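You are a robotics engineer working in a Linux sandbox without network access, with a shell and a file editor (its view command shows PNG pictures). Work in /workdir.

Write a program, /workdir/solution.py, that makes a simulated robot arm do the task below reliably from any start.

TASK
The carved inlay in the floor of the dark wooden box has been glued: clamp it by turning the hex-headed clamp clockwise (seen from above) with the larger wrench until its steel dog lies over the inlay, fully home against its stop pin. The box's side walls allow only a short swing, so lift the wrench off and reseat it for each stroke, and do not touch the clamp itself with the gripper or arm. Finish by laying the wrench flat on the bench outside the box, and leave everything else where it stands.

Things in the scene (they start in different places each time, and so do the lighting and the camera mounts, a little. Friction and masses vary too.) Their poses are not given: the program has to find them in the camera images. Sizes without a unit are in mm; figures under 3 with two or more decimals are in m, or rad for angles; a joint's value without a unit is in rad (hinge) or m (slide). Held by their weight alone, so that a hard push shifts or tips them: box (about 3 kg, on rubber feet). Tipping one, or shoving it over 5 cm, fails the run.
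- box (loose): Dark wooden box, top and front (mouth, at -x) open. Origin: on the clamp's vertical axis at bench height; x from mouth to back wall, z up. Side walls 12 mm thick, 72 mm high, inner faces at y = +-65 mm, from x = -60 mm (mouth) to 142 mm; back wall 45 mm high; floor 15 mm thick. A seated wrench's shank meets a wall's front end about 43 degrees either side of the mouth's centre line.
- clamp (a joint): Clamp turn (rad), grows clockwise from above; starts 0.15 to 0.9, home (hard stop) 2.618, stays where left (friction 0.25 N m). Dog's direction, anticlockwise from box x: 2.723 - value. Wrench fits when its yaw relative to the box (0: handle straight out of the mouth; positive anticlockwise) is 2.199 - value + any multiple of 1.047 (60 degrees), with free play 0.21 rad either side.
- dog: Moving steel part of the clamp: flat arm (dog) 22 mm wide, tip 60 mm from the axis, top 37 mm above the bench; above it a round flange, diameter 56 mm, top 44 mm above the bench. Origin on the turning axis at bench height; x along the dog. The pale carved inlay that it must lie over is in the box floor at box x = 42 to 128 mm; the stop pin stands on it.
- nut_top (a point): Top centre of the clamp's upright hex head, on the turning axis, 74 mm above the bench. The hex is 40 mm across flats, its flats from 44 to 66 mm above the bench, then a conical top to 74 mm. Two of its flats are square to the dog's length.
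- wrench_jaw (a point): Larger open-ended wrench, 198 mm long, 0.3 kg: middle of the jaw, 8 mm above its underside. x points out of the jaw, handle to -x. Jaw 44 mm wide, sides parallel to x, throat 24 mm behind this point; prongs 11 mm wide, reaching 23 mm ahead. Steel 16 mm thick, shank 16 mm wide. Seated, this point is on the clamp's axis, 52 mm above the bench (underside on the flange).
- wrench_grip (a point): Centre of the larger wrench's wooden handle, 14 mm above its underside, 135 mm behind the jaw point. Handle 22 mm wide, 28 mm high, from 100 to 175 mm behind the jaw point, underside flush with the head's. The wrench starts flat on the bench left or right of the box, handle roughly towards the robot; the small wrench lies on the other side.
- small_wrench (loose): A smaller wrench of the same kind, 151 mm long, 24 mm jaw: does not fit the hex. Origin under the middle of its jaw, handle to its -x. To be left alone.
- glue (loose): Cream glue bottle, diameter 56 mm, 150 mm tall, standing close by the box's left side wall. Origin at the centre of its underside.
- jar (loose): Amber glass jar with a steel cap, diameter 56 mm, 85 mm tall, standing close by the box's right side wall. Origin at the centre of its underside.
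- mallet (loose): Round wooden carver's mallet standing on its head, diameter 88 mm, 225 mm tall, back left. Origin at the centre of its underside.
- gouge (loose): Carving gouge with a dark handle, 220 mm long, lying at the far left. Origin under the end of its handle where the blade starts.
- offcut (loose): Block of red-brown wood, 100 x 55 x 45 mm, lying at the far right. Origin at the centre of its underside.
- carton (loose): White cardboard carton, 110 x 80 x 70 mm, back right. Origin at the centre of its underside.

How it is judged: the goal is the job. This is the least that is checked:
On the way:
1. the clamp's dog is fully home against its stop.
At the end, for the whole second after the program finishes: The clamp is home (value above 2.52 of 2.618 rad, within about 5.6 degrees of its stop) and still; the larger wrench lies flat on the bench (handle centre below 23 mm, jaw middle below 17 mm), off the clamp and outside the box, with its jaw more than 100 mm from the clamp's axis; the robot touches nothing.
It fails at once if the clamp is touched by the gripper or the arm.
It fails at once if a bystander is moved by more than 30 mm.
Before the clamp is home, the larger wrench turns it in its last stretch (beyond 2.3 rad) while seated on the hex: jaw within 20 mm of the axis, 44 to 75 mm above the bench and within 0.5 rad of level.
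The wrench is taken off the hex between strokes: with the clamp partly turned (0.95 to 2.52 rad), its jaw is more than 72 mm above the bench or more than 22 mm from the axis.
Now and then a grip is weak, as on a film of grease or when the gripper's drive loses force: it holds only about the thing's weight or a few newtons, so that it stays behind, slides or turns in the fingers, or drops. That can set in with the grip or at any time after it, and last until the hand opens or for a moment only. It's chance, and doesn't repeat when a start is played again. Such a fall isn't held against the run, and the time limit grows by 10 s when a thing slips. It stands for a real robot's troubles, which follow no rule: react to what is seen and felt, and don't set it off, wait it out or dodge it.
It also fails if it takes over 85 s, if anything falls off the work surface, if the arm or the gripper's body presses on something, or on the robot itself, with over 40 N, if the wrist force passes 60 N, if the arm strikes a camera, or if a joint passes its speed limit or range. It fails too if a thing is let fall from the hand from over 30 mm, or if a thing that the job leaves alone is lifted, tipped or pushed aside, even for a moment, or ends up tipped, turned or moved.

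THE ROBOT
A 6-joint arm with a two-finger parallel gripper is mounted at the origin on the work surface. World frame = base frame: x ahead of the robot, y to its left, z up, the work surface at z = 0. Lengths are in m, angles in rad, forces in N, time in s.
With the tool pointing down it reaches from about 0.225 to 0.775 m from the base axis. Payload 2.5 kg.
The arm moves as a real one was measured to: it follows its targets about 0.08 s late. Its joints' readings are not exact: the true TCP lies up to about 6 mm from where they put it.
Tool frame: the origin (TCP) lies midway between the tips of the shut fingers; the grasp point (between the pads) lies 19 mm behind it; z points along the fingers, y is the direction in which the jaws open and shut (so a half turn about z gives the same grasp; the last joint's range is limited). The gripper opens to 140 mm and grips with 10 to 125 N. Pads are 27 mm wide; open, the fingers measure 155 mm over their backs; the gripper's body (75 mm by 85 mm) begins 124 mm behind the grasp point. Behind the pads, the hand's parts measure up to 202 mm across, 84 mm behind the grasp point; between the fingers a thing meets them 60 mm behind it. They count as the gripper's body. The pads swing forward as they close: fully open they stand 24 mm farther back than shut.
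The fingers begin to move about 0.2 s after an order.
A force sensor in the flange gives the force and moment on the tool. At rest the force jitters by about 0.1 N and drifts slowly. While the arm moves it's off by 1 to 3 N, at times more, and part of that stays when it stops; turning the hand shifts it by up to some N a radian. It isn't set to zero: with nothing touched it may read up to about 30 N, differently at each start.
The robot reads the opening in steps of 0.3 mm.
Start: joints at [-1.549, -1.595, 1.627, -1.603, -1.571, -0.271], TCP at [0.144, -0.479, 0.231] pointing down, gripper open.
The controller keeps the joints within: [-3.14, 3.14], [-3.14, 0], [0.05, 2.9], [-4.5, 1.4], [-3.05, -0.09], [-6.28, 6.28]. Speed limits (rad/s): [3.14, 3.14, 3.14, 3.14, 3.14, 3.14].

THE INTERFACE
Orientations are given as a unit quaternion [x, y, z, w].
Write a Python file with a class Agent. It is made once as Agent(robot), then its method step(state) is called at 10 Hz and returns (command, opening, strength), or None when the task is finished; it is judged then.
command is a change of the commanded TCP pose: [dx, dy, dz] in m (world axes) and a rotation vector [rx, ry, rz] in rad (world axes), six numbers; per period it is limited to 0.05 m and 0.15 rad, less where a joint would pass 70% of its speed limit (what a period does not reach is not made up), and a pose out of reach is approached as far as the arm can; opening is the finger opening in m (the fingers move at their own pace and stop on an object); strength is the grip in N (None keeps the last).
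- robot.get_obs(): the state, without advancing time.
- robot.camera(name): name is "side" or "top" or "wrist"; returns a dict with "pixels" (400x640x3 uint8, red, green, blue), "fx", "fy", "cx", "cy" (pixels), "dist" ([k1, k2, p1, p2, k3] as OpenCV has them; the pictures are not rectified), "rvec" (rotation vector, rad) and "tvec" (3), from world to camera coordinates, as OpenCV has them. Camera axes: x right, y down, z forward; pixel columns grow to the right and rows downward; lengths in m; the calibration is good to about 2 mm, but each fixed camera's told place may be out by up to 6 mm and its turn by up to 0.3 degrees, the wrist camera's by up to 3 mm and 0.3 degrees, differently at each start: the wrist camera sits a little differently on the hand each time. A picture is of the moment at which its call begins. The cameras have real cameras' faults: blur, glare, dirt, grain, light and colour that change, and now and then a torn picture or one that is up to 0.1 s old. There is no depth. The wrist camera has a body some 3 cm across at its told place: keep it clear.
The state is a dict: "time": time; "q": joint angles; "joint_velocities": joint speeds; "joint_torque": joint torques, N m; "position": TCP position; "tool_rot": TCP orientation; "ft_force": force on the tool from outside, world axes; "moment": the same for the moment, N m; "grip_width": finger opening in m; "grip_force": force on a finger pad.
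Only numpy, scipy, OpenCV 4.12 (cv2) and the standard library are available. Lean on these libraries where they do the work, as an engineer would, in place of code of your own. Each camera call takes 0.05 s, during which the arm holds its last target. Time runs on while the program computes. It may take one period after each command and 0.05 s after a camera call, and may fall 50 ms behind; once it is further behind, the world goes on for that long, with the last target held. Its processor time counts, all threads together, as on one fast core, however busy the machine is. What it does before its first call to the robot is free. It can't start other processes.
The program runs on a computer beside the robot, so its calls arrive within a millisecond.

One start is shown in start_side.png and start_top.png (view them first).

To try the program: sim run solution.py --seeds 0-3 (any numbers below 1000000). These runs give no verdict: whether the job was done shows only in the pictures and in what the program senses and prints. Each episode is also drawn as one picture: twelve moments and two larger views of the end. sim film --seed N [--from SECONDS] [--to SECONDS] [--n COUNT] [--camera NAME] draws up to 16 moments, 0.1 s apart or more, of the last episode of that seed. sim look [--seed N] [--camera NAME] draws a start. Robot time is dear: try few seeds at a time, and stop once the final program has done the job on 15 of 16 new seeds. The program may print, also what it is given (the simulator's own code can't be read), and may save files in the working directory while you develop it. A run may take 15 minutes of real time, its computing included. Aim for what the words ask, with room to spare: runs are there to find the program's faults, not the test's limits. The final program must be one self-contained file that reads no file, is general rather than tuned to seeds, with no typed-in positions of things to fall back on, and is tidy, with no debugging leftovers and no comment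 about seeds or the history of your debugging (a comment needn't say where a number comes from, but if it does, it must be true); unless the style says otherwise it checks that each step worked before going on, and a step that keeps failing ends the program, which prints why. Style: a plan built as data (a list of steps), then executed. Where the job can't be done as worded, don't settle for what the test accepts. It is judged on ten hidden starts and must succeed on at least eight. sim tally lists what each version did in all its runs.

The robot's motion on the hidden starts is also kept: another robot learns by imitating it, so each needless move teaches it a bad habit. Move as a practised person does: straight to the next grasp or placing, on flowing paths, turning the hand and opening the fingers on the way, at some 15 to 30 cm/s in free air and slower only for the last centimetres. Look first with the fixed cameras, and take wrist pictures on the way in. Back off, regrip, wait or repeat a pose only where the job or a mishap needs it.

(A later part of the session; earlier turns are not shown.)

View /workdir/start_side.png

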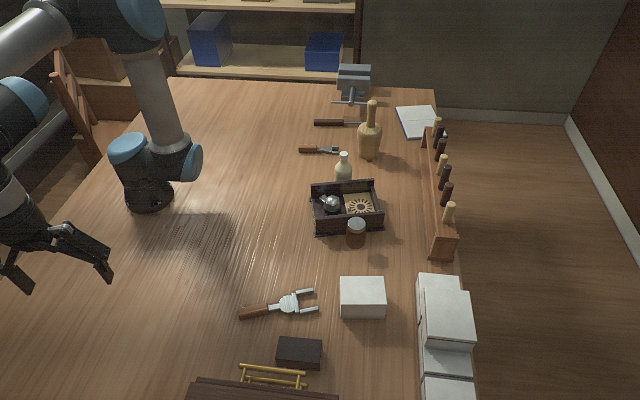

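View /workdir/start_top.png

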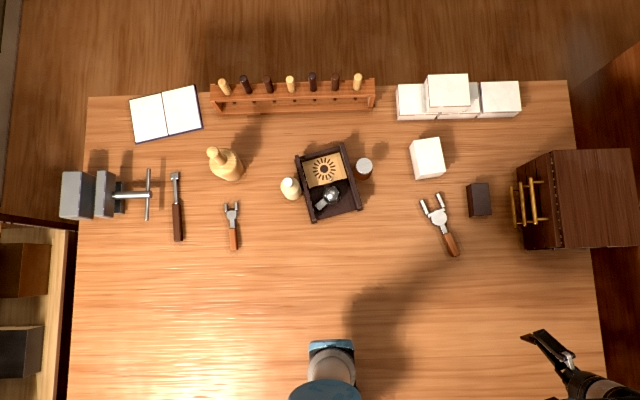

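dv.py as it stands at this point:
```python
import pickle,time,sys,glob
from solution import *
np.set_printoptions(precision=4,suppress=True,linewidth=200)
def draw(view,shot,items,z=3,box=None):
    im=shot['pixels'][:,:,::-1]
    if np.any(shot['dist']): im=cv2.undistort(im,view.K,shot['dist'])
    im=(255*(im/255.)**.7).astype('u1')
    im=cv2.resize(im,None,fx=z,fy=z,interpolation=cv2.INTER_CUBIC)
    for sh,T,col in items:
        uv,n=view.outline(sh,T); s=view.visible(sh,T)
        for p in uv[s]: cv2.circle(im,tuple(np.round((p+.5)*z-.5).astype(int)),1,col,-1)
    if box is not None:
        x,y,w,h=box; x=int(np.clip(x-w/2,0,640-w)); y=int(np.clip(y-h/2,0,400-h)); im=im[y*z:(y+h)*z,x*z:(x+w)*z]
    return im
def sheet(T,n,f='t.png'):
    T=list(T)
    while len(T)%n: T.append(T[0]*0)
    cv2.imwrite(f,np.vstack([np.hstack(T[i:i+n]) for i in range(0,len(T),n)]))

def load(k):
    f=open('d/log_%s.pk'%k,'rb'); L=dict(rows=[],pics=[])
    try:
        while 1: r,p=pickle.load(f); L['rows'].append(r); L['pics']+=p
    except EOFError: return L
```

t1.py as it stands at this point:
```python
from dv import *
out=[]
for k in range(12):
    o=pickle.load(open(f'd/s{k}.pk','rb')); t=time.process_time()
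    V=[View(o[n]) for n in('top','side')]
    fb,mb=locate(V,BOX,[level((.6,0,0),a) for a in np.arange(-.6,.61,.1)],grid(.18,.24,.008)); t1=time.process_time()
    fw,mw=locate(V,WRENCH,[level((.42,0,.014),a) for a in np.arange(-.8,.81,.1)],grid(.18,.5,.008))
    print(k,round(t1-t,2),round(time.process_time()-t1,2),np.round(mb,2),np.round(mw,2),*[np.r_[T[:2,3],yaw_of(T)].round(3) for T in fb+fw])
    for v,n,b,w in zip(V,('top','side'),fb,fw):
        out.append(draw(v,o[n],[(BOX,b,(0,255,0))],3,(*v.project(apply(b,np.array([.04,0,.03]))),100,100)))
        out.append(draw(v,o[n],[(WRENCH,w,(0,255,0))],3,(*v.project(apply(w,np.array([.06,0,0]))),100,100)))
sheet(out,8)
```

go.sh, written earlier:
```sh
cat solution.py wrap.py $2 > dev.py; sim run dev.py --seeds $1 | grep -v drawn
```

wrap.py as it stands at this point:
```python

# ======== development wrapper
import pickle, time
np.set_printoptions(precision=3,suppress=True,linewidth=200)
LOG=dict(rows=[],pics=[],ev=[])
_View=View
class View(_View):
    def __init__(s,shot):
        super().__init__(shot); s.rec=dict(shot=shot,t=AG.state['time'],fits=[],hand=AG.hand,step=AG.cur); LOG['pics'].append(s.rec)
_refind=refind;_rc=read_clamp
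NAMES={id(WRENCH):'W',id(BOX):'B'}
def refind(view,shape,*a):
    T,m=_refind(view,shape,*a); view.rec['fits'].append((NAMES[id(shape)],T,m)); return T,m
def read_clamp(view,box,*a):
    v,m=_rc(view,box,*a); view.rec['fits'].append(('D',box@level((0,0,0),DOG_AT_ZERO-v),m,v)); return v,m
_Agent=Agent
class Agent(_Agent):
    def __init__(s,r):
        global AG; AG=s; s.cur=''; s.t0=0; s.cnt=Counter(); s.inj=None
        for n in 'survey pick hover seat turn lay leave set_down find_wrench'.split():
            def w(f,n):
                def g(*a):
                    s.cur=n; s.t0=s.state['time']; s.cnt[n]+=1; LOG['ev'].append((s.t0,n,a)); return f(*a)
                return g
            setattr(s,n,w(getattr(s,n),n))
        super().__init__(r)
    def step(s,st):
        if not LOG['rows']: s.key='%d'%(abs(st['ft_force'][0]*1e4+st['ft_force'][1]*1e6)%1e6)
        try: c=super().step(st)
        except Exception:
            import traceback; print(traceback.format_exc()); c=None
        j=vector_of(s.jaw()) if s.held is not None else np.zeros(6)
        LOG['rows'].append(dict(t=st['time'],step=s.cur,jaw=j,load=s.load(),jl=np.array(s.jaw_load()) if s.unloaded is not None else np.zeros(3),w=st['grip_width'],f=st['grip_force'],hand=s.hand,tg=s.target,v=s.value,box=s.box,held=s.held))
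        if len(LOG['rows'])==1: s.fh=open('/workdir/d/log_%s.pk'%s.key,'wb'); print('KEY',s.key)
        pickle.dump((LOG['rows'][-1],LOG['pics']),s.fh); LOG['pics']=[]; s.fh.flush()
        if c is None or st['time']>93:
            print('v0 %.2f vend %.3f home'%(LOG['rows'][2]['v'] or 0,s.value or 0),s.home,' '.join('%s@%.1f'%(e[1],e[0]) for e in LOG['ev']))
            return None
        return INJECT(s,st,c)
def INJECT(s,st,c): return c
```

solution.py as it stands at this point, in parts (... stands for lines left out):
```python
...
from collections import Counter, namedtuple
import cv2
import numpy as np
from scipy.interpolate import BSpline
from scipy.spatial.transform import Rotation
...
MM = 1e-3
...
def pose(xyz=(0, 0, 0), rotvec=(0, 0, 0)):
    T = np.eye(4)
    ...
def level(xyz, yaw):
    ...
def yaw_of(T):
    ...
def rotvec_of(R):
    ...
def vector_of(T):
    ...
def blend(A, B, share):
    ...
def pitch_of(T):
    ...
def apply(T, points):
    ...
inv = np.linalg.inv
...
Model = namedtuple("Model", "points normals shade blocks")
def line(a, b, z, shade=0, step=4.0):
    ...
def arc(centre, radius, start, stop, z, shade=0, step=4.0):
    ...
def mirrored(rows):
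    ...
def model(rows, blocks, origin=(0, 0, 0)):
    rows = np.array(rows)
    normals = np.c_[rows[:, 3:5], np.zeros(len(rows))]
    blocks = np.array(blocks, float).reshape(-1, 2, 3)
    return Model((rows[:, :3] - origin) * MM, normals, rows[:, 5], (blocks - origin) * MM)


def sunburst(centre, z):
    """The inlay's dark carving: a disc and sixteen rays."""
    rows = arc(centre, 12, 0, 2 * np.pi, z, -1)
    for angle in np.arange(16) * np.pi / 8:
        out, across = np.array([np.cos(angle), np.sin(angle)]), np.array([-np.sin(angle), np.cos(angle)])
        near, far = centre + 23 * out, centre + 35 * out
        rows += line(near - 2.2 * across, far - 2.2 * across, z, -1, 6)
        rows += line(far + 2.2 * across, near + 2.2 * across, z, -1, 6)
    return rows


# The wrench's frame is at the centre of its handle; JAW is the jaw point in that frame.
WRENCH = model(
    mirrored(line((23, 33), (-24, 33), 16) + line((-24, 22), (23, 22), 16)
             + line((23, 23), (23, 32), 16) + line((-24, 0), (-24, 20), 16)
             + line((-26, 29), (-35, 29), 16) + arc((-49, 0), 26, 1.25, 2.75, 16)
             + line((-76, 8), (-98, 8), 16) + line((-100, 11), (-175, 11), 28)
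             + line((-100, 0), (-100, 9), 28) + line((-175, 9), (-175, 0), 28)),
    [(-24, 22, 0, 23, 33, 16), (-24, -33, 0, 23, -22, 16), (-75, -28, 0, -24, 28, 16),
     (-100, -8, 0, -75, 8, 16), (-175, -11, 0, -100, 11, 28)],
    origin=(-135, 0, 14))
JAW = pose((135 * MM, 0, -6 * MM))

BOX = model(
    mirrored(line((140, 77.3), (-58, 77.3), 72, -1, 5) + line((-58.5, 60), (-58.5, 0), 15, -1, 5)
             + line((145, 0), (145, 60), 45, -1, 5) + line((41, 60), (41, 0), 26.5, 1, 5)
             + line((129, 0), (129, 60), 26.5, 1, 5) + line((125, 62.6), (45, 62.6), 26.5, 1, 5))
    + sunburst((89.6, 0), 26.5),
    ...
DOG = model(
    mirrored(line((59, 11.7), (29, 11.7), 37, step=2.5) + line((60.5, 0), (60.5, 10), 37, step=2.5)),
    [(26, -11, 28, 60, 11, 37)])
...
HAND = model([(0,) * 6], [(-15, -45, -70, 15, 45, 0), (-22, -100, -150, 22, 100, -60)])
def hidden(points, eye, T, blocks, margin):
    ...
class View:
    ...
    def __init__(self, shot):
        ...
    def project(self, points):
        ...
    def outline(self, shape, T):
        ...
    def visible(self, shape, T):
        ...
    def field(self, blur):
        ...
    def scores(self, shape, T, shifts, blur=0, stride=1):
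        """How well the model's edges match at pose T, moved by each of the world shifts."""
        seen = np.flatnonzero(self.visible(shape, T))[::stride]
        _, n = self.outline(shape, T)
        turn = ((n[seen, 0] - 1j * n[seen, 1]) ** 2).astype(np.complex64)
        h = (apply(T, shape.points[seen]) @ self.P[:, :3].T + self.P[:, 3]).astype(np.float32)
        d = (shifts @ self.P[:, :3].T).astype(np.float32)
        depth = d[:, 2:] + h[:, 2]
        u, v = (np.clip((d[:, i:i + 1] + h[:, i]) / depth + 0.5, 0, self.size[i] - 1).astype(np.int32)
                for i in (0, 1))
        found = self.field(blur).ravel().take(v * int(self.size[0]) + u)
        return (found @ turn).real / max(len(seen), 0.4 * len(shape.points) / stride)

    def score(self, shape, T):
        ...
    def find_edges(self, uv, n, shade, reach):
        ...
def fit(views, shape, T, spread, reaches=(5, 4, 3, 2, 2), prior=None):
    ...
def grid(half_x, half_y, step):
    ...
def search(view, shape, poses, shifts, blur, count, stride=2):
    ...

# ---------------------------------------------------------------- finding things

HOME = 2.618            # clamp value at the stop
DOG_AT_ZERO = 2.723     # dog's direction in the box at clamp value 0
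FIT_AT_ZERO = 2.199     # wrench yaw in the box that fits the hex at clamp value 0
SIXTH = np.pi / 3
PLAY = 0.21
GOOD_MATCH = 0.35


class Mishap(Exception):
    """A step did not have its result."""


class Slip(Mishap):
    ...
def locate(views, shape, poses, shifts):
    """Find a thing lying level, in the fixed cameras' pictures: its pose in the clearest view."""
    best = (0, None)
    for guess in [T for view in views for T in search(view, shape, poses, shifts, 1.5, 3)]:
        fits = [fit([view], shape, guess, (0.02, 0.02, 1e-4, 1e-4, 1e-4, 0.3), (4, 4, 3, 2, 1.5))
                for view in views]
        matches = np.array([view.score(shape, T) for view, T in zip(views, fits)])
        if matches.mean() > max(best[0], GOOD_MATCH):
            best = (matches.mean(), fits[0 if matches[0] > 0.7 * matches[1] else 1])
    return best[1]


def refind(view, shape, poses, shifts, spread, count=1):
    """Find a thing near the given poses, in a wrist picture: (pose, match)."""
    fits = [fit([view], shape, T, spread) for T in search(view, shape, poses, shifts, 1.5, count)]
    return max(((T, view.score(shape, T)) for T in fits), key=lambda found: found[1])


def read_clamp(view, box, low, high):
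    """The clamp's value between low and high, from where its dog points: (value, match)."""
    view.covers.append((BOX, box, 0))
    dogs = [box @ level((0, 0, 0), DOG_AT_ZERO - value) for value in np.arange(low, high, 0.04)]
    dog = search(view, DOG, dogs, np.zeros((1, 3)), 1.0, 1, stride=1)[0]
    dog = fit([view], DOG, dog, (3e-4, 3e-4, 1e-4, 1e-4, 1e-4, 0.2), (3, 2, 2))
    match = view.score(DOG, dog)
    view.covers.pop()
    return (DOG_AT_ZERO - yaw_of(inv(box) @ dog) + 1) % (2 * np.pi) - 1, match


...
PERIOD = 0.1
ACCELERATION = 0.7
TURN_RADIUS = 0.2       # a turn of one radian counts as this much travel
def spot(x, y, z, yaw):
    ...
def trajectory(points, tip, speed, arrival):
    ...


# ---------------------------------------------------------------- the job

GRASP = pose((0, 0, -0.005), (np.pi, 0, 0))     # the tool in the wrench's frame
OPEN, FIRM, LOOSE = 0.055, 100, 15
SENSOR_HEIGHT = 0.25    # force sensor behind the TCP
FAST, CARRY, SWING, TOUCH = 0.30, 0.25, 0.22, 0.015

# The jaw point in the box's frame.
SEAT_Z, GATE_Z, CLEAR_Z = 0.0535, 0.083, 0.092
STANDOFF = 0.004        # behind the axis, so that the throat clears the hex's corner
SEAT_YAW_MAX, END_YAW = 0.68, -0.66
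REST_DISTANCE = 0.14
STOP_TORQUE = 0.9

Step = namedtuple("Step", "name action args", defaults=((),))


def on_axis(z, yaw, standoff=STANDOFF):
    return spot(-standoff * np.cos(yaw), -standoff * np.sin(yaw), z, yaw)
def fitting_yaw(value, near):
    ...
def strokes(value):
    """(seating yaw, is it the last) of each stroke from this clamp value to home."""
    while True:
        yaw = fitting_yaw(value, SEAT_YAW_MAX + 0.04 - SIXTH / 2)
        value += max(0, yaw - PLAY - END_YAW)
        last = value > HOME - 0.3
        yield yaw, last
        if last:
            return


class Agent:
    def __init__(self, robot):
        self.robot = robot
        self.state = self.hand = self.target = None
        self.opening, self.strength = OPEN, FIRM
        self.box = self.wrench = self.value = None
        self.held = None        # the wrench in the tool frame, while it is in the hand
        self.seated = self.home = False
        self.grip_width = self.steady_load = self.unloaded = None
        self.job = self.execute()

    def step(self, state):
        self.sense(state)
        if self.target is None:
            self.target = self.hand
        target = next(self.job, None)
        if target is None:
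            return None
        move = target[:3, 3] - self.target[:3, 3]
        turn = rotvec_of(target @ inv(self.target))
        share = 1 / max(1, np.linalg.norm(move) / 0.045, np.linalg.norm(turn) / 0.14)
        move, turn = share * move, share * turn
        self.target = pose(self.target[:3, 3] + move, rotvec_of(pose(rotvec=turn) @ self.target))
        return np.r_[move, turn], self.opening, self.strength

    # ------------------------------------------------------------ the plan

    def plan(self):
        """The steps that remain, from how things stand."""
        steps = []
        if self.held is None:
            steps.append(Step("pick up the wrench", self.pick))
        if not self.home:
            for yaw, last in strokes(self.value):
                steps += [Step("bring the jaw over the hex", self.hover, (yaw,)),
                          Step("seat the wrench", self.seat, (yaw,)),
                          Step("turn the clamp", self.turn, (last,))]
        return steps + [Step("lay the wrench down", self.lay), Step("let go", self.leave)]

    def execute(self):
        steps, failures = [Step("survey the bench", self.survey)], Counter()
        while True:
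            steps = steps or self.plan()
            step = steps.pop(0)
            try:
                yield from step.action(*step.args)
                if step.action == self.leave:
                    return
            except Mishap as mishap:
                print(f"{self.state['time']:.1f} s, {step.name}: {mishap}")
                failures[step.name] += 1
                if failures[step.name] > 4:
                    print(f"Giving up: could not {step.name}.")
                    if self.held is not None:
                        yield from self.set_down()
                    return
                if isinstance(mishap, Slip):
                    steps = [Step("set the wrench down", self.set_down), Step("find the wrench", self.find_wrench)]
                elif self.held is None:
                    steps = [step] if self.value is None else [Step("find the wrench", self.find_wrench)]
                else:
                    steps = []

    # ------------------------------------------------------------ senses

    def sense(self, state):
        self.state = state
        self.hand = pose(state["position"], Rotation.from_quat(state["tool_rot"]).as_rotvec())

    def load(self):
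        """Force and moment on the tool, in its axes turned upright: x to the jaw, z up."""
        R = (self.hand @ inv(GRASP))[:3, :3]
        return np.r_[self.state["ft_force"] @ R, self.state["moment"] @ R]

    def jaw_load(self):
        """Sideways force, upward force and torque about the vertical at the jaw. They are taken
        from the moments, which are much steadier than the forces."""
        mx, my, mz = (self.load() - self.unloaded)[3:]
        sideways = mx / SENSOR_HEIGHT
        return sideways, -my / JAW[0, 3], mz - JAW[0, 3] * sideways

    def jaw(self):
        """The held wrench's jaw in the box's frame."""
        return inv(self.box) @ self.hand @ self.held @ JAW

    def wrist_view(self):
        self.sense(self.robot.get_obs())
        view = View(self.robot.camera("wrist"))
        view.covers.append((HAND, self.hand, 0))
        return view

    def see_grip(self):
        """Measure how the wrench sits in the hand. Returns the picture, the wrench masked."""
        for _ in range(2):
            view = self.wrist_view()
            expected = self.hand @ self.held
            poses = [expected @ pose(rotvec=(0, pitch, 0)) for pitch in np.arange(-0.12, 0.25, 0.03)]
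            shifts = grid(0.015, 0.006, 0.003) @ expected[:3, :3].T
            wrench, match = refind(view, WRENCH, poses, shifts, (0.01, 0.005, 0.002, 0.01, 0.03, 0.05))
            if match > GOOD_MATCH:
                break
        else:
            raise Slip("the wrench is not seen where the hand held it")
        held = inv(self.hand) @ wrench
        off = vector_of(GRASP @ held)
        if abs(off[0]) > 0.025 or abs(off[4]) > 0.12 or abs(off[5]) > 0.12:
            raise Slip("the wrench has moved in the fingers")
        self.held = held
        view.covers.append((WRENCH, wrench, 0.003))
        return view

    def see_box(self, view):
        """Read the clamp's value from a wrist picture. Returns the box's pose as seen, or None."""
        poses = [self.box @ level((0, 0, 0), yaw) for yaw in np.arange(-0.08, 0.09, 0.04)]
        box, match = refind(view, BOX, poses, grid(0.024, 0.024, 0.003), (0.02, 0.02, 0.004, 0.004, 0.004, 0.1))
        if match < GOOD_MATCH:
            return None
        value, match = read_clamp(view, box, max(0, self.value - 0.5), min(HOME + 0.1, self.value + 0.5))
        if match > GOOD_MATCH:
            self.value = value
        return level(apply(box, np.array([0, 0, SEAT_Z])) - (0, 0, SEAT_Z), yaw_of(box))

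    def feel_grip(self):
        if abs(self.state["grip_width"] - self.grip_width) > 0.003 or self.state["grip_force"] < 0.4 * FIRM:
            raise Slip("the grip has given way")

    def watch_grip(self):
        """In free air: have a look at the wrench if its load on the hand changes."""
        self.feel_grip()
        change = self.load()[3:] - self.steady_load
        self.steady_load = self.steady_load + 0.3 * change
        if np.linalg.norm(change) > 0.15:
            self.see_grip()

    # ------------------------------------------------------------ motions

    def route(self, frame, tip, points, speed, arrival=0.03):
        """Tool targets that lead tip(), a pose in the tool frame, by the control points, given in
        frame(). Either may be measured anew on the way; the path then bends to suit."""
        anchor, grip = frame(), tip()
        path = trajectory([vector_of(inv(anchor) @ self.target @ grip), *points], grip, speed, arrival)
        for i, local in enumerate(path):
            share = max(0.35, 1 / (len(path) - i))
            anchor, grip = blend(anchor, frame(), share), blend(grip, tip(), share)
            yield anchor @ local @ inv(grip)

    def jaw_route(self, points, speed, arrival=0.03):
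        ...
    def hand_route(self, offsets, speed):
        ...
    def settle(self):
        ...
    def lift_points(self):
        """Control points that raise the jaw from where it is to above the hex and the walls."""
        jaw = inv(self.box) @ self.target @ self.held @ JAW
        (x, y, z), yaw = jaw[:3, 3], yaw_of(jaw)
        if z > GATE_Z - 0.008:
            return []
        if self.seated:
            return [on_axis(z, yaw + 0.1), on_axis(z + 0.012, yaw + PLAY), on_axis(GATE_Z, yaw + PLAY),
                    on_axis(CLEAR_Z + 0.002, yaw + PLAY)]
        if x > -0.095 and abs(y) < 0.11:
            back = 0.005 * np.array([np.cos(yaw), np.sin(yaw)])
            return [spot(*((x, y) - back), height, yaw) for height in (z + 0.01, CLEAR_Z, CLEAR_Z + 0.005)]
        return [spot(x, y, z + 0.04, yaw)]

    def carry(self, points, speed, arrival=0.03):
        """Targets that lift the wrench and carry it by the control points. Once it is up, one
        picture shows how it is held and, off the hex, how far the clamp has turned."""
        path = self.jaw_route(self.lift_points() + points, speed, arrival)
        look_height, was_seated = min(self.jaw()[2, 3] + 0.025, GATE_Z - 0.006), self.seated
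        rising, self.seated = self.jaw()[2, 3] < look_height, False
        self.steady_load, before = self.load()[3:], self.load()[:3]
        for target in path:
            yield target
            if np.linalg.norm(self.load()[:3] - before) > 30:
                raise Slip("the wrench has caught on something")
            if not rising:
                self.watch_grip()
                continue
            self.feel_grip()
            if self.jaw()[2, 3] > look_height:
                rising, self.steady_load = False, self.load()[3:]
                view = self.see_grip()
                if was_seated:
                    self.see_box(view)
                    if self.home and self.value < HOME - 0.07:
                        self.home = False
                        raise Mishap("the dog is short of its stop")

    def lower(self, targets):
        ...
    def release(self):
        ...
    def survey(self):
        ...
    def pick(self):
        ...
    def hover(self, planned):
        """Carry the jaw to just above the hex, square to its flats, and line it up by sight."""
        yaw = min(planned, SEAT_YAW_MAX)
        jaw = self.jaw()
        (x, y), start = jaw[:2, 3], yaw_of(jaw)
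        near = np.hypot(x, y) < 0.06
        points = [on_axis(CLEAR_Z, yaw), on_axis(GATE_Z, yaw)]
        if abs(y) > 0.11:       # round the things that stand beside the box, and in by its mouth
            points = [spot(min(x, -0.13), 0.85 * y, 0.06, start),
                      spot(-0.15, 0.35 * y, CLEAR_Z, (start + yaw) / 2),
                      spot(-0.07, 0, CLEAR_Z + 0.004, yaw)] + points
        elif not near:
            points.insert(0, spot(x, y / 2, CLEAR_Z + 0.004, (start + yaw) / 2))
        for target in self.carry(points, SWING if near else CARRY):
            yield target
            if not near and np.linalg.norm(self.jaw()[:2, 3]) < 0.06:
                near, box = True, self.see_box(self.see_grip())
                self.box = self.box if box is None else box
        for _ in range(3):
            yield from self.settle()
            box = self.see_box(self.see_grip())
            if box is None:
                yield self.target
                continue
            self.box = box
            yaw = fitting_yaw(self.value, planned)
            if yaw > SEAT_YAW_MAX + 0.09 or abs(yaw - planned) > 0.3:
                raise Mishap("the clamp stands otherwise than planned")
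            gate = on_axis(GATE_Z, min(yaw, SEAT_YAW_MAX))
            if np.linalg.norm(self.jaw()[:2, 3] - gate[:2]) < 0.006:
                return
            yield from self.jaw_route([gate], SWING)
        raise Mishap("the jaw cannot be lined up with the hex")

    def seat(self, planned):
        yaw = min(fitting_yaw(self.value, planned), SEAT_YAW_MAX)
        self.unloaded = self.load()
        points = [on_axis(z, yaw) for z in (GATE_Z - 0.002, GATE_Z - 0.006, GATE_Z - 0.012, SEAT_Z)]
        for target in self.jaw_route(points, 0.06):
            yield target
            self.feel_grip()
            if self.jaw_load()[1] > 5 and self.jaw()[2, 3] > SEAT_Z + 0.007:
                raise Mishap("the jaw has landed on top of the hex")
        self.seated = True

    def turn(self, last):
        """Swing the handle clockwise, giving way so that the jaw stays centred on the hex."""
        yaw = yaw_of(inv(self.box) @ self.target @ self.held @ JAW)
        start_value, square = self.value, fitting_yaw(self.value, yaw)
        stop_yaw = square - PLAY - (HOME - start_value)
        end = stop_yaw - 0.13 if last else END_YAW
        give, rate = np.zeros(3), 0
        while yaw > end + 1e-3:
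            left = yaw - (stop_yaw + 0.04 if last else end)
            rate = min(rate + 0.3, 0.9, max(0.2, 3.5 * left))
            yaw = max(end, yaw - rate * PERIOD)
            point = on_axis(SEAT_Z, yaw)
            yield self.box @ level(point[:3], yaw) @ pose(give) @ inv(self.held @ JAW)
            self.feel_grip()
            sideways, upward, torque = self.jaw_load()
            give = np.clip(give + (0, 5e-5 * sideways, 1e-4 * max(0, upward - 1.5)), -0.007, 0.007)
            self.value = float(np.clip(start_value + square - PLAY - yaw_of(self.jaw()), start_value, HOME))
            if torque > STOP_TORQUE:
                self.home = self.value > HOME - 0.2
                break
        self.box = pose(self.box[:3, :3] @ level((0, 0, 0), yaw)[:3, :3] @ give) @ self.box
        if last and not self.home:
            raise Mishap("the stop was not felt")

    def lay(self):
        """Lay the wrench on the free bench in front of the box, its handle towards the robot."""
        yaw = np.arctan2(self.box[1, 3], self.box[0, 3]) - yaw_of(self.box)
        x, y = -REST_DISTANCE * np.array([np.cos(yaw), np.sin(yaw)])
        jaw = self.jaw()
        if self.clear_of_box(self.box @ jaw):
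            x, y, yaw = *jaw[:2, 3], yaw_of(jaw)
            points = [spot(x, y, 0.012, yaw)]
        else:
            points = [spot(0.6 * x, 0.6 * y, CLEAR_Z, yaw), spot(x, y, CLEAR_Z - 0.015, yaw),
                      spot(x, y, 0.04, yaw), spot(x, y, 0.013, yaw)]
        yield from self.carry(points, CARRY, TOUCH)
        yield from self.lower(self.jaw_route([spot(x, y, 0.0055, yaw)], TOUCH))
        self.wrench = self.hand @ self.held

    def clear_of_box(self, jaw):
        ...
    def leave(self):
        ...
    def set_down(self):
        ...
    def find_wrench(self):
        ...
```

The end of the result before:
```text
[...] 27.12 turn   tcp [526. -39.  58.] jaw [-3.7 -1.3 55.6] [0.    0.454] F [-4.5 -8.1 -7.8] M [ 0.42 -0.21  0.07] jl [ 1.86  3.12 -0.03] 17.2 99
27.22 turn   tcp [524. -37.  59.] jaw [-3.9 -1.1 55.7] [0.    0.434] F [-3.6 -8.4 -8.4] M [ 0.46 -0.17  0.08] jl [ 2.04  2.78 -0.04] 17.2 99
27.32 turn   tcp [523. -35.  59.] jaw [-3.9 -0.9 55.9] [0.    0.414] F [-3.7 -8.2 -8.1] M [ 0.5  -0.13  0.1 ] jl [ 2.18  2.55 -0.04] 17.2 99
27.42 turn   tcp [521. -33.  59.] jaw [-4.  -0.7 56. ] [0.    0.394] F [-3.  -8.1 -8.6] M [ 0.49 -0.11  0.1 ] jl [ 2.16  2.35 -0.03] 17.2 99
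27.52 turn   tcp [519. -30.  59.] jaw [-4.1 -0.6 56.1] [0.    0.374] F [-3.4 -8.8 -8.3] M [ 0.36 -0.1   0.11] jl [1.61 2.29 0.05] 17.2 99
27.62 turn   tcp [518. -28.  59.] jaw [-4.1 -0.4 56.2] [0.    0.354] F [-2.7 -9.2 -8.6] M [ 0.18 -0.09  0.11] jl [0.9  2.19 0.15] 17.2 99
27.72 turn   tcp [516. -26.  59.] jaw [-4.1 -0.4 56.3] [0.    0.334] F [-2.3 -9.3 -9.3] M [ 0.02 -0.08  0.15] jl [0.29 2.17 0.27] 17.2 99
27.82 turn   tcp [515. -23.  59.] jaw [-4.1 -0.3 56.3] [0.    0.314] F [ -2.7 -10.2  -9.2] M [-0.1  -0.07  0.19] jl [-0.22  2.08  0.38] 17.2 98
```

```bash
cd /workdir; cat > t1.py <<'E'
from dv import *
out=[]
for k in range(12):
    o=pickle.load(open(f'd/s{k}.pk','rb')); t=time.process_time()
    V=[View(o[n]) for n in('top','side')]
    b=locate(V,BOX,[level((.6,0,0),a) for a in np.arange(-.6,.61,.1)],grid(.16,.2,.008))
    bs=refind(V[1],BOX,[b@level((0,0,0),a) for a in (-.04,0,.04)],grid(.021,.021,.003),(0.02, 0.02, 1e-4, 1e-4, 1e-4, 0.3))
    d=read_clamp(V[0],b,.05,1); ds=read_clamp(V[1],bs[0],.05,1)
    print(k,vector_of(b)[[0,1,5]],round(V[0].score(BOX,b),2),vector_of(bs[0])[[0,1,5]],round(bs[1],2),np.round(d,2),np.round(ds,2))
    for v,n,B,D in zip(V,('top','side'),(b,bs[0]),(d,ds)):
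        out.append(draw(v,o[n],[(BOX,B,(0,255,0)),(DOG,B@level((0,0,0),DOG_AT_ZERO-D[0]),(0,0,255))],4,(*v.project(apply(B,np.array([.04,0,.03]))),86,86)))
sheet(out,6)
E
python3 t1.py
```

View /workdir/t.png

```text
0 [0.6279 0.0523 0.2621] 0.61 [0.6355 0.0351 0.2793] 0.59 [0.54 0.8 ] [0.59 0.63]
1 [ 0.6438 -0.0268 -0.2212] 0.71 [ 0.6378 -0.0287 -0.2255] 0.65 [0.82 0.88] [0.84 0.36]
2 [ 0.6227 -0.0215 -0.1995] 0.66 [ 0.621  -0.0205 -0.1968] 0.65 [0.64 0.84] [0.63 0.74]
3 [ 0.6488  0.032  -0.1004] 0.76 [ 0.6497  0.0285 -0.0649] 0.55 [0.26 0.87] [0.37 0.58]
4 [ 0.6537 -0.001  -0.2029] 0.74 [ 0.6564 -0.0029 -0.201 ] 0.45 [0.67 0.89] [0.62 0.62]
5 [ 0.6053 -0.0317  0.0356] 0.76 [ 0.6067 -0.0359  0.0455] 0.62 [0.22 0.92] [0.29 0.71]
6 [0.6213 0.0494 0.1474] 0.74 [0.619  0.0422 0.1434] 0.65 [0.84 0.9 ] [0.83 0.73]
7 [ 0.6319 -0.0181 -0.0617] 0.64 [ 0.6366 -0.0154 -0.0637] 0.69 [0.91 0.85] [0.91 0.56]
8 [ 0.6608 -0.0183  0.1137] 0.54 [ 0.6508 -0.0248  0.1534] 0.66 [0.67 0.64] [0.74 0.76]
9 [ 0.6373  0.0413 -0.128 ] 0.76 [ 0.6351  0.0434 -0.1332] 0.67 [0.43 0.89] [0.41 0.78]
10 [ 0.6007 -0.0019 -0.22  ] 0.65 [ 0.6077  0.0008 -0.2319] 0.59 [0.3 0.9] [0.27 0.74]
11 [ 0.6596 -0.0334 -0.1745] 0.77 [ 0.6586 -0.0241 -0.1752] 0.68 [0.58 0.91] [0.54 0.81]
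```

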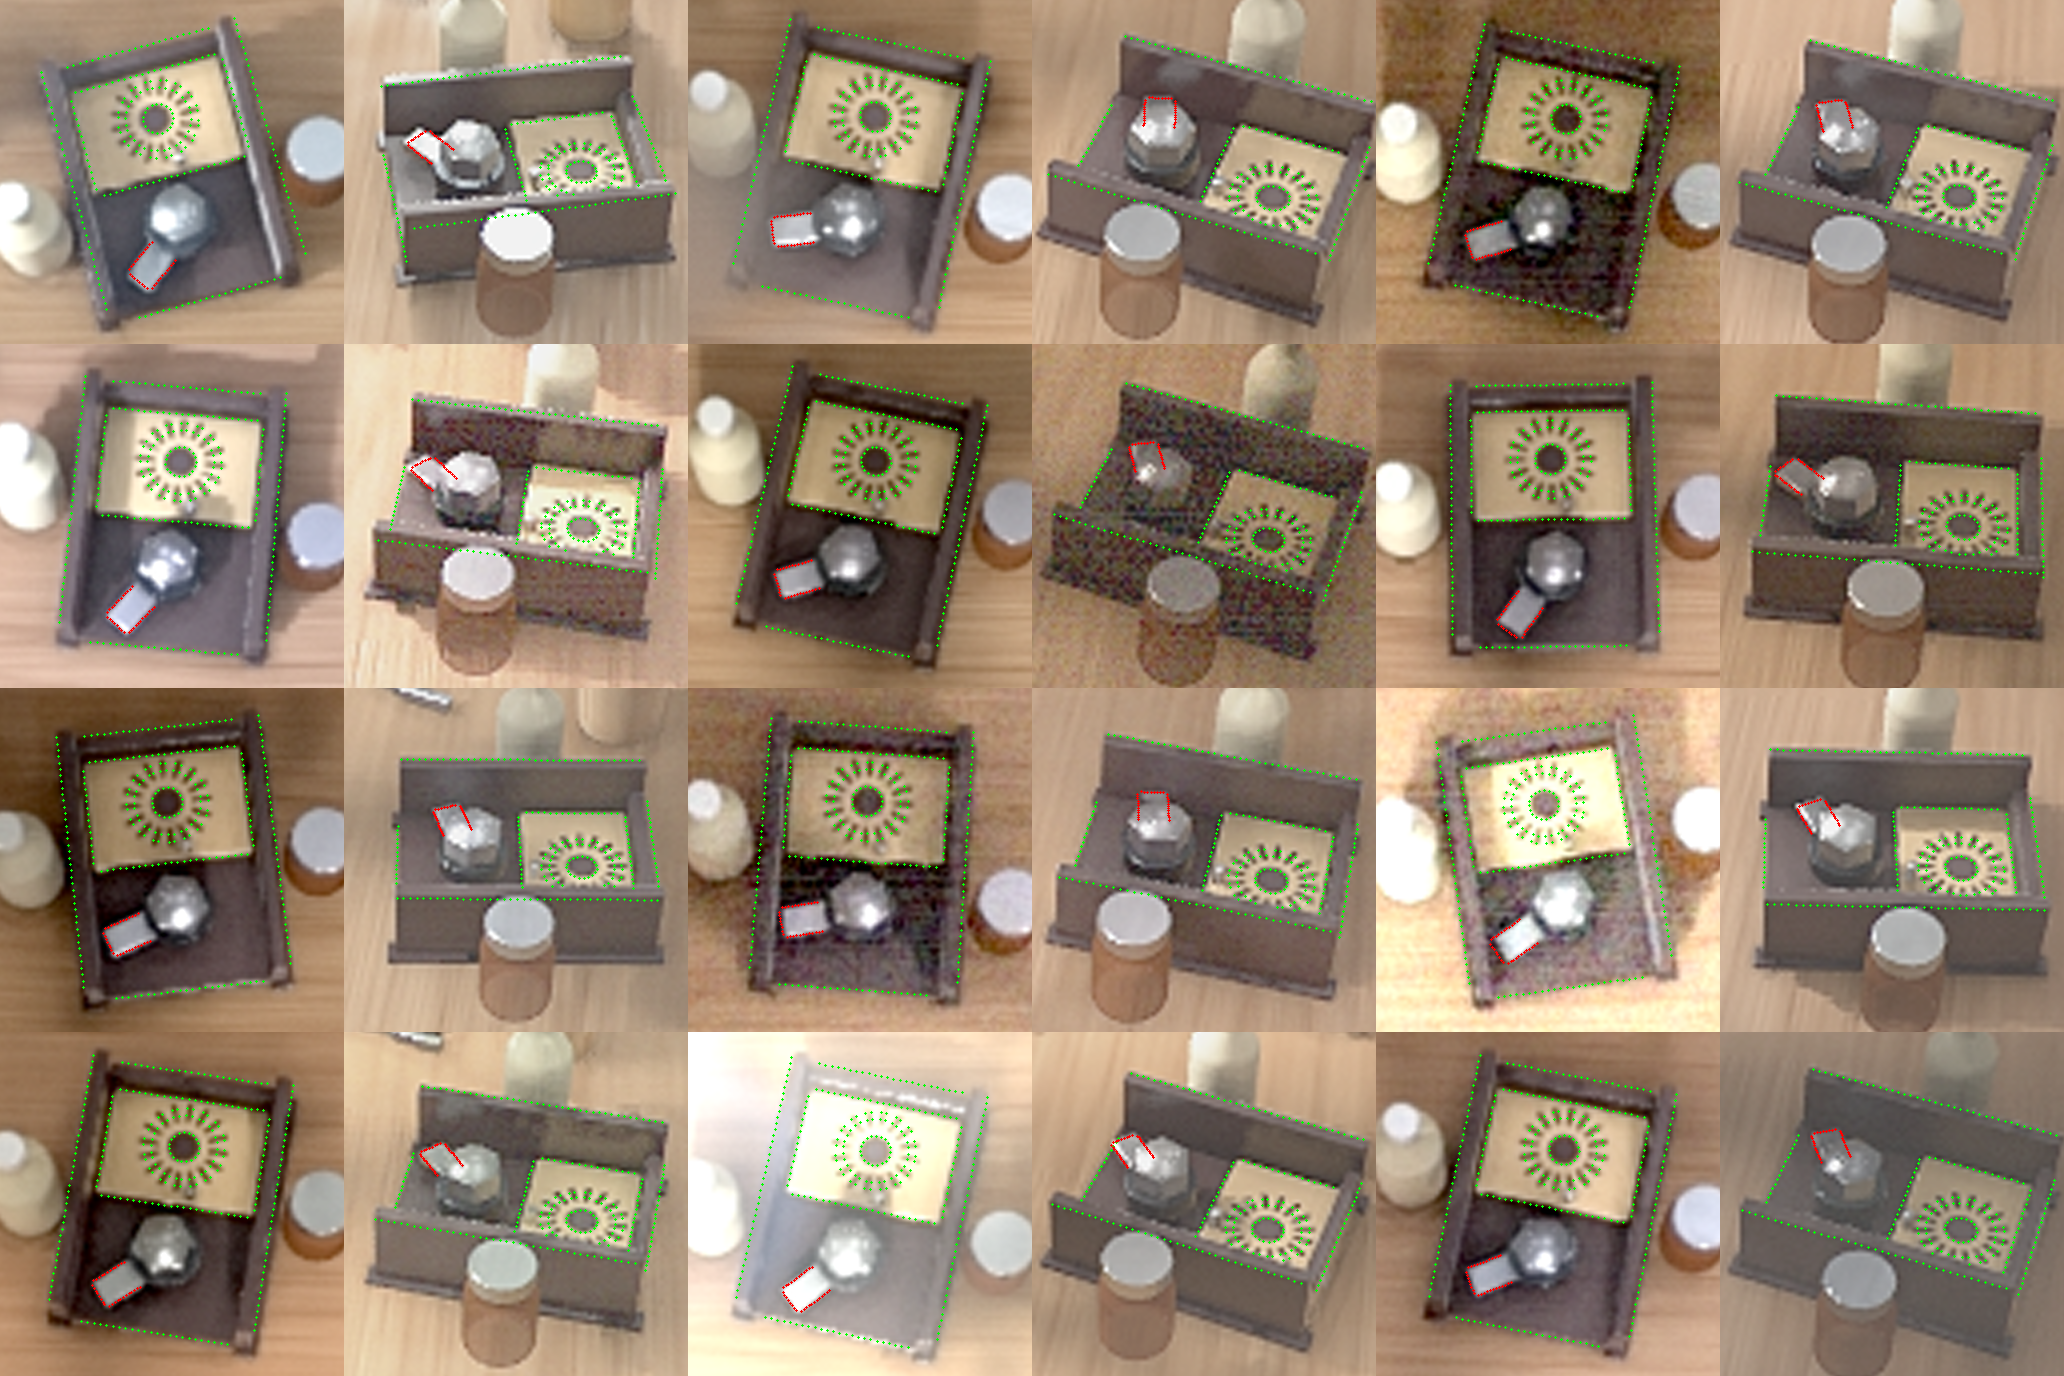

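```bash
cd /workdir; python3 - <<'E'
s=open('solution.py').read()
def rep(a,b,c=1):
    global s
    assert a in s,a
    s=s.replace(a,b)
def between(a,b,new):
    global s
    i=s.index(a); j=s.index(b,i); s=s[:i]+new+s[j:]
between("def sunburst","# The wrench's frame","")
rep("+ sunburst((89.6, 0), 26.5),","+ arc((89.6, 0), 12, 0, 2 * np.pi, 26.5, -1, 3),")
rep("0.4 * len(shape.points) / stride","0.3 * len(shape.points) / stride")
rep("(4, 4, 3, 2, 1.5))","(4, 4, 3, 3, 2, 2))")
between("def refind","def read_clamp",'''def refind(view, shape, poses, shifts, spread, count=1, prior=None):
    """Find a thing near the given poses, in a wrist picture: (pose, match)."""
    fits = [fit([view], shape, T, spread, prior=prior) for T in search(view, shape, poses, shifts, 1.5, count)]
    return max(((T, view.score(shape, T)) for T in fits), key=lambda found: found[1])


''')
between("            expected = self.hand @ self.held","            if match > GOOD_MATCH:\n                break",'''            gripped = self.hand @ inv(GRASP)
            poses = [gripped @ pose(rotvec=(0, pitch, 0)) for pitch in np.arange(-0.12, 0.25, 0.03)]
            shifts = grid(0.027, 0.006, 0.003) @ gripped[:3, :3].T
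            wrench, match = refind(view, WRENCH, poses, shifts, (0.02, 0.005, 5e-4, 1e-3, 0.1, 0.05), prior=gripped)
''')
between("    def jaw_load","    def jaw(self",'''    def jaw_load(self):
        """Force (forward, sideways, up) and torque about the vertical at the jaw. Most are taken
        from the moments, which are much steadier than the forces."""
        change = self.load() - self.unloaded
        up = self.state["ft_force"][2] - self.unloaded[2]
        up = np.sign(up) * max(0, abs(up) - 1.5)
        forward = -(change[4] + JAW[0, 3] * up) / SENSOR_HEIGHT
        sideways = change[3] / SENSOR_HEIGHT
        return np.array([forward, sideways, up]), change[5] - JAW[0, 3] * sideways

''')
rep('''up = self.state["ft_force"][2] - self.unloaded[2]
        up = np.sign(up) * max(0, abs(up) - 1.5)''','''up = np.sign(change[2]) * max(0, abs(change[2]) - 1.5)''')
rep("self.jaw_load()[1] > 5 and","self.unloaded[4] - self.load()[4] > 0.6 and")
between("    def turn(self","    def lay(self",'''    def turn(self, last):
        """Swing the handle clockwise, giving way so that the jaw stays centred on the hex."""
        # The pads centre the wrench, so the clamp's axis lies on the tool's plane of symmetry.
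        axis = inv(self.hand @ inv(GRASP)) @ self.hand @ self.held @ JAW
        axis = self.target @ inv(GRASP) @ (axis[0, 3] + STANDOFF, 0, axis[2, 3], 1)
        yaw = yaw_of(inv(self.box) @ self.target @ self.held)
        start_value, square = self.value, fitting_yaw(self.value, yaw)
        stop_yaw = square - LAG - (HOME - start_value)
        end = max(WALL_YAW, stop_yaw - 0.1) if last else END_YAW
        centre, rate, torques = axis[:3], 0, []
        while yaw > end + 1e-3 and not self.home:
            left = yaw - (stop_yaw if last else end)
            rate = min(rate + 0.3, 0.9, max(0.18, 3.5 * left))
            angle = min(rate * PERIOD, yaw - end)
            yaw -= angle
            give = self.hand[:3, :3] @ inv(GRASP)[:3, :3] @ np.clip(GIVE * self.jaw_load()[0], -0.001, 0.001)
            yield level(centre + give, -angle) @ pose(-centre) @ self.target
            centre = centre + give
            self.feel_grip()
            if np.linalg.norm(centre - axis[:3]) > 0.015:
                raise Mishap("the jaw is leaving the hex")
            reached = start_value + square - LAG - yaw_of(self.jaw())
            self.value = float(np.clip(reached, start_value, HOME))
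            torque = self.jaw_load()[1]
            turning = np.median(torques[-6:]) if len(torques) > 3 else CLAMP_FRICTION
            if reached > HOME - 0.06:
                self.home = torque > turning + STOP_TORQUE
            elif reached > start_value + 0.05:
                torques.append(torque)
            if torque > 1.2:
                raise Mishap("the clamp does not turn")
        self.home = last

''')
rep("STOP_TORQUE = 0.9","CLAMP_FRICTION, STOP_TORQUE = 0.25, 0.15\nGIVE = 7e-5             # metres a period for each newton on the jaw")
rep("SEAT_YAW_MAX, END_YAW = 0.68, -0.66","SEAT_YAW_MAX, END_YAW, WALL_YAW = 0.69, -0.69, -0.76")
rep("PLAY = 0.21\n","LAG = 0.28              # of the hex behind the turning hand: free play and give\n")
rep("yaw - PLAY - END_YAW","yaw - LAG - END_YAW")
rep("SEAT_YAW_MAX + 0.04 - SIXTH","SEAT_YAW_MAX + 0.08 - SIXTH")
rep("SEAT_YAW_MAX + 0.09","SEAT_YAW_MAX + 0.13")
rep("0.0535, 0.083","0.055, 0.083")
rep('''            return [on_axis(z, yaw + 0.1), on_axis(z + 0.012, yaw + PLAY), on_axis(GATE_Z, yaw + PLAY),
                    on_axis(CLEAR_Z + 0.002, yaw + PLAY)]''','''            return [spot(x, y, z, yaw + 0.1), spot(x, y, z + 0.012, yaw + 0.2), spot(x, y, GATE_Z, yaw + 0.25),
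                    spot(x, y, CLEAR_Z, yaw + 0.35)]''')
rep("self.value < HOME - 0.07","self.value < HOME - 0.04")
rep("np.linalg.norm(self.jaw()[:2, 3]) < 0.06:\n                near","np.linalg.norm(self.jaw()[:2, 3]) < 0.045:\n                near")
between("    def watch_grip","    # ------------------------------------------------------------ motions",'''    def watch_grip(self):
        """In free air: have a look at the wrench if its head stops weighing on the hand."""
        self.feel_grip()
        self.track.append((self.state["time"], self.hand[:3, 3], self.load()[4]))
        if len(self.track) < 3:
            return
        (t0, p0, _), (t1, p1, moment), (t2, p2, _) = self.track[-3:]
        if t2 - t0 > 2.2 * PERIOD:      # a picture has just made the arm falter
            return
        self.weighed.append(moment - HAND_INERTIA * (p0 - 2 * p1 + p2) @ self.hand[:3, 0] / PERIOD ** 2)
        if len(self.weighed) > 3 and max(self.weighed[-2:]) < np.median(self.weighed[-7:-2]) - 0.11:
            self.weighed = []
            self.see_grip()

''')
rep("        self.steady_load, before = self.load()[3:], self.load()[:3]","        self.track, self.weighed, before = [], [], self.load()[:3]")
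rep("rising, self.steady_load = False, self.load()[3:]\n                view = self.see_grip()","rising, view = False, self.see_grip()")
rep("self.grip_width = self.steady_load = self.unloaded = None","self.grip_width = self.unloaded = None\n        self.track, self.weighed = [], []")
rep("FAST, CARRY,","HAND_INERTIA = 0.22      # its moment for each m/s^2 of the hand\nFAST, CARRY,")
open('solution.py','w').write(s)
E
sed -i 's/np.array(s.jaw_load())/np.r_[s.jaw_load()]/; s/else np.zeros(3),w=/else np.zeros(4),w=/; s/def refind(view,shape,\*a):/def refind(view,shape,*a,**k):/; s/_refind(view,shape,\*a)/_refind(view,shape,*a,**k)/' wrap.py
python3 t1.py; sh go.sh 1-2
```

```text
0 [0.6285 0.0501 0.2747] 0.71 [0.6356 0.0346 0.2785] 0.71 [0.58 0.64] [0.6  0.62]
1 [ 0.6438 -0.0269 -0.2217] 0.8 [ 0.6378 -0.0291 -0.2238] 0.8 [0.82 0.87] [0.84 0.33]
2 [ 0.6226 -0.0218 -0.1974] 0.76 [ 0.6212 -0.0206 -0.2012] 0.8 [0.64 0.85] [0.62 0.74]
3 [ 0.6487  0.0315 -0.1013] 0.85 [ 0.6497  0.028  -0.0641] 0.68 [0.27 0.86] [0.38 0.56]
4 [ 0.6535 -0.0014 -0.2013] 0.87 [ 0.6565 -0.003  -0.2011] 0.6 [0.68 0.88] [0.62 0.62]
5 [ 0.6053 -0.0315  0.0353] 0.86 [ 0.6067 -0.0361  0.0437] 0.78 [0.21 0.91] [0.29 0.68]
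6 [0.6214 0.0495 0.146 ] 0.84 [0.6191 0.0421 0.1413] 0.82 [0.84 0.9 ] [0.83 0.72]
7 [ 0.6319 -0.0189 -0.0585] 0.73 [ 0.6366 -0.0155 -0.0673] 0.82 [0.92 0.85] [0.91 0.51]
8 [ 0.6611 -0.0182  0.1162] 0.65 [ 0.6509 -0.025   0.1518] 0.84 [0.67 0.64] [0.74 0.74]
9 [ 0.6372  0.0408 -0.1275] 0.85 [ 0.6351  0.0433 -0.1345] 0.79 [0.44 0.89] [0.4  0.78]
10 [ 0.6004 -0.0049 -0.1943] 0.76 [ 0.6078  0.0008 -0.2332] 0.73 [0.37 0.85] [0.27 0.73]
11 [ 0.6594 -0.0338 -0.1697] 0.86 [ 0.6586 -0.0242 -0.1775] 0.79 [0.6  0.91] [0.54 0.79]
seed 1: ran (17.7 s, 0.2 s of it while the program computed)
  peaks (forces smoothed over 0.04 s; joint_speed as a share of its limit): {'wrist_N': 36.96, 'joint_speed': 0.45}
  printed:
    KEY 326873
    v0 0.60 vend 2.605 home True survey@0.0 pick@0.1 hover@2.9 seat@5.0 turn@6.0 hover@8.1 seat@10.1 turn@10.7 lay@13.0 leave@15.4 find_wrench@16.4
seed 2: ran (17.79 s, 0.19 s of it while the program computed)
  peaks (forces smoothed over 0.04 s; joint_speed as a share of its limit): {'wrist_N': 29.54, 'joint_speed': 0.51}
  printed:
    KEY 29141
    v0 0.63 vend 2.600 home True survey@0.0 pick@0.1 hover@3.0 seat@5.4 turn@6.1 hover@8.0 seat@9.9 turn@10.6 lay@12.9 leave@15.5 find_wrench@16.4
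2 run
```

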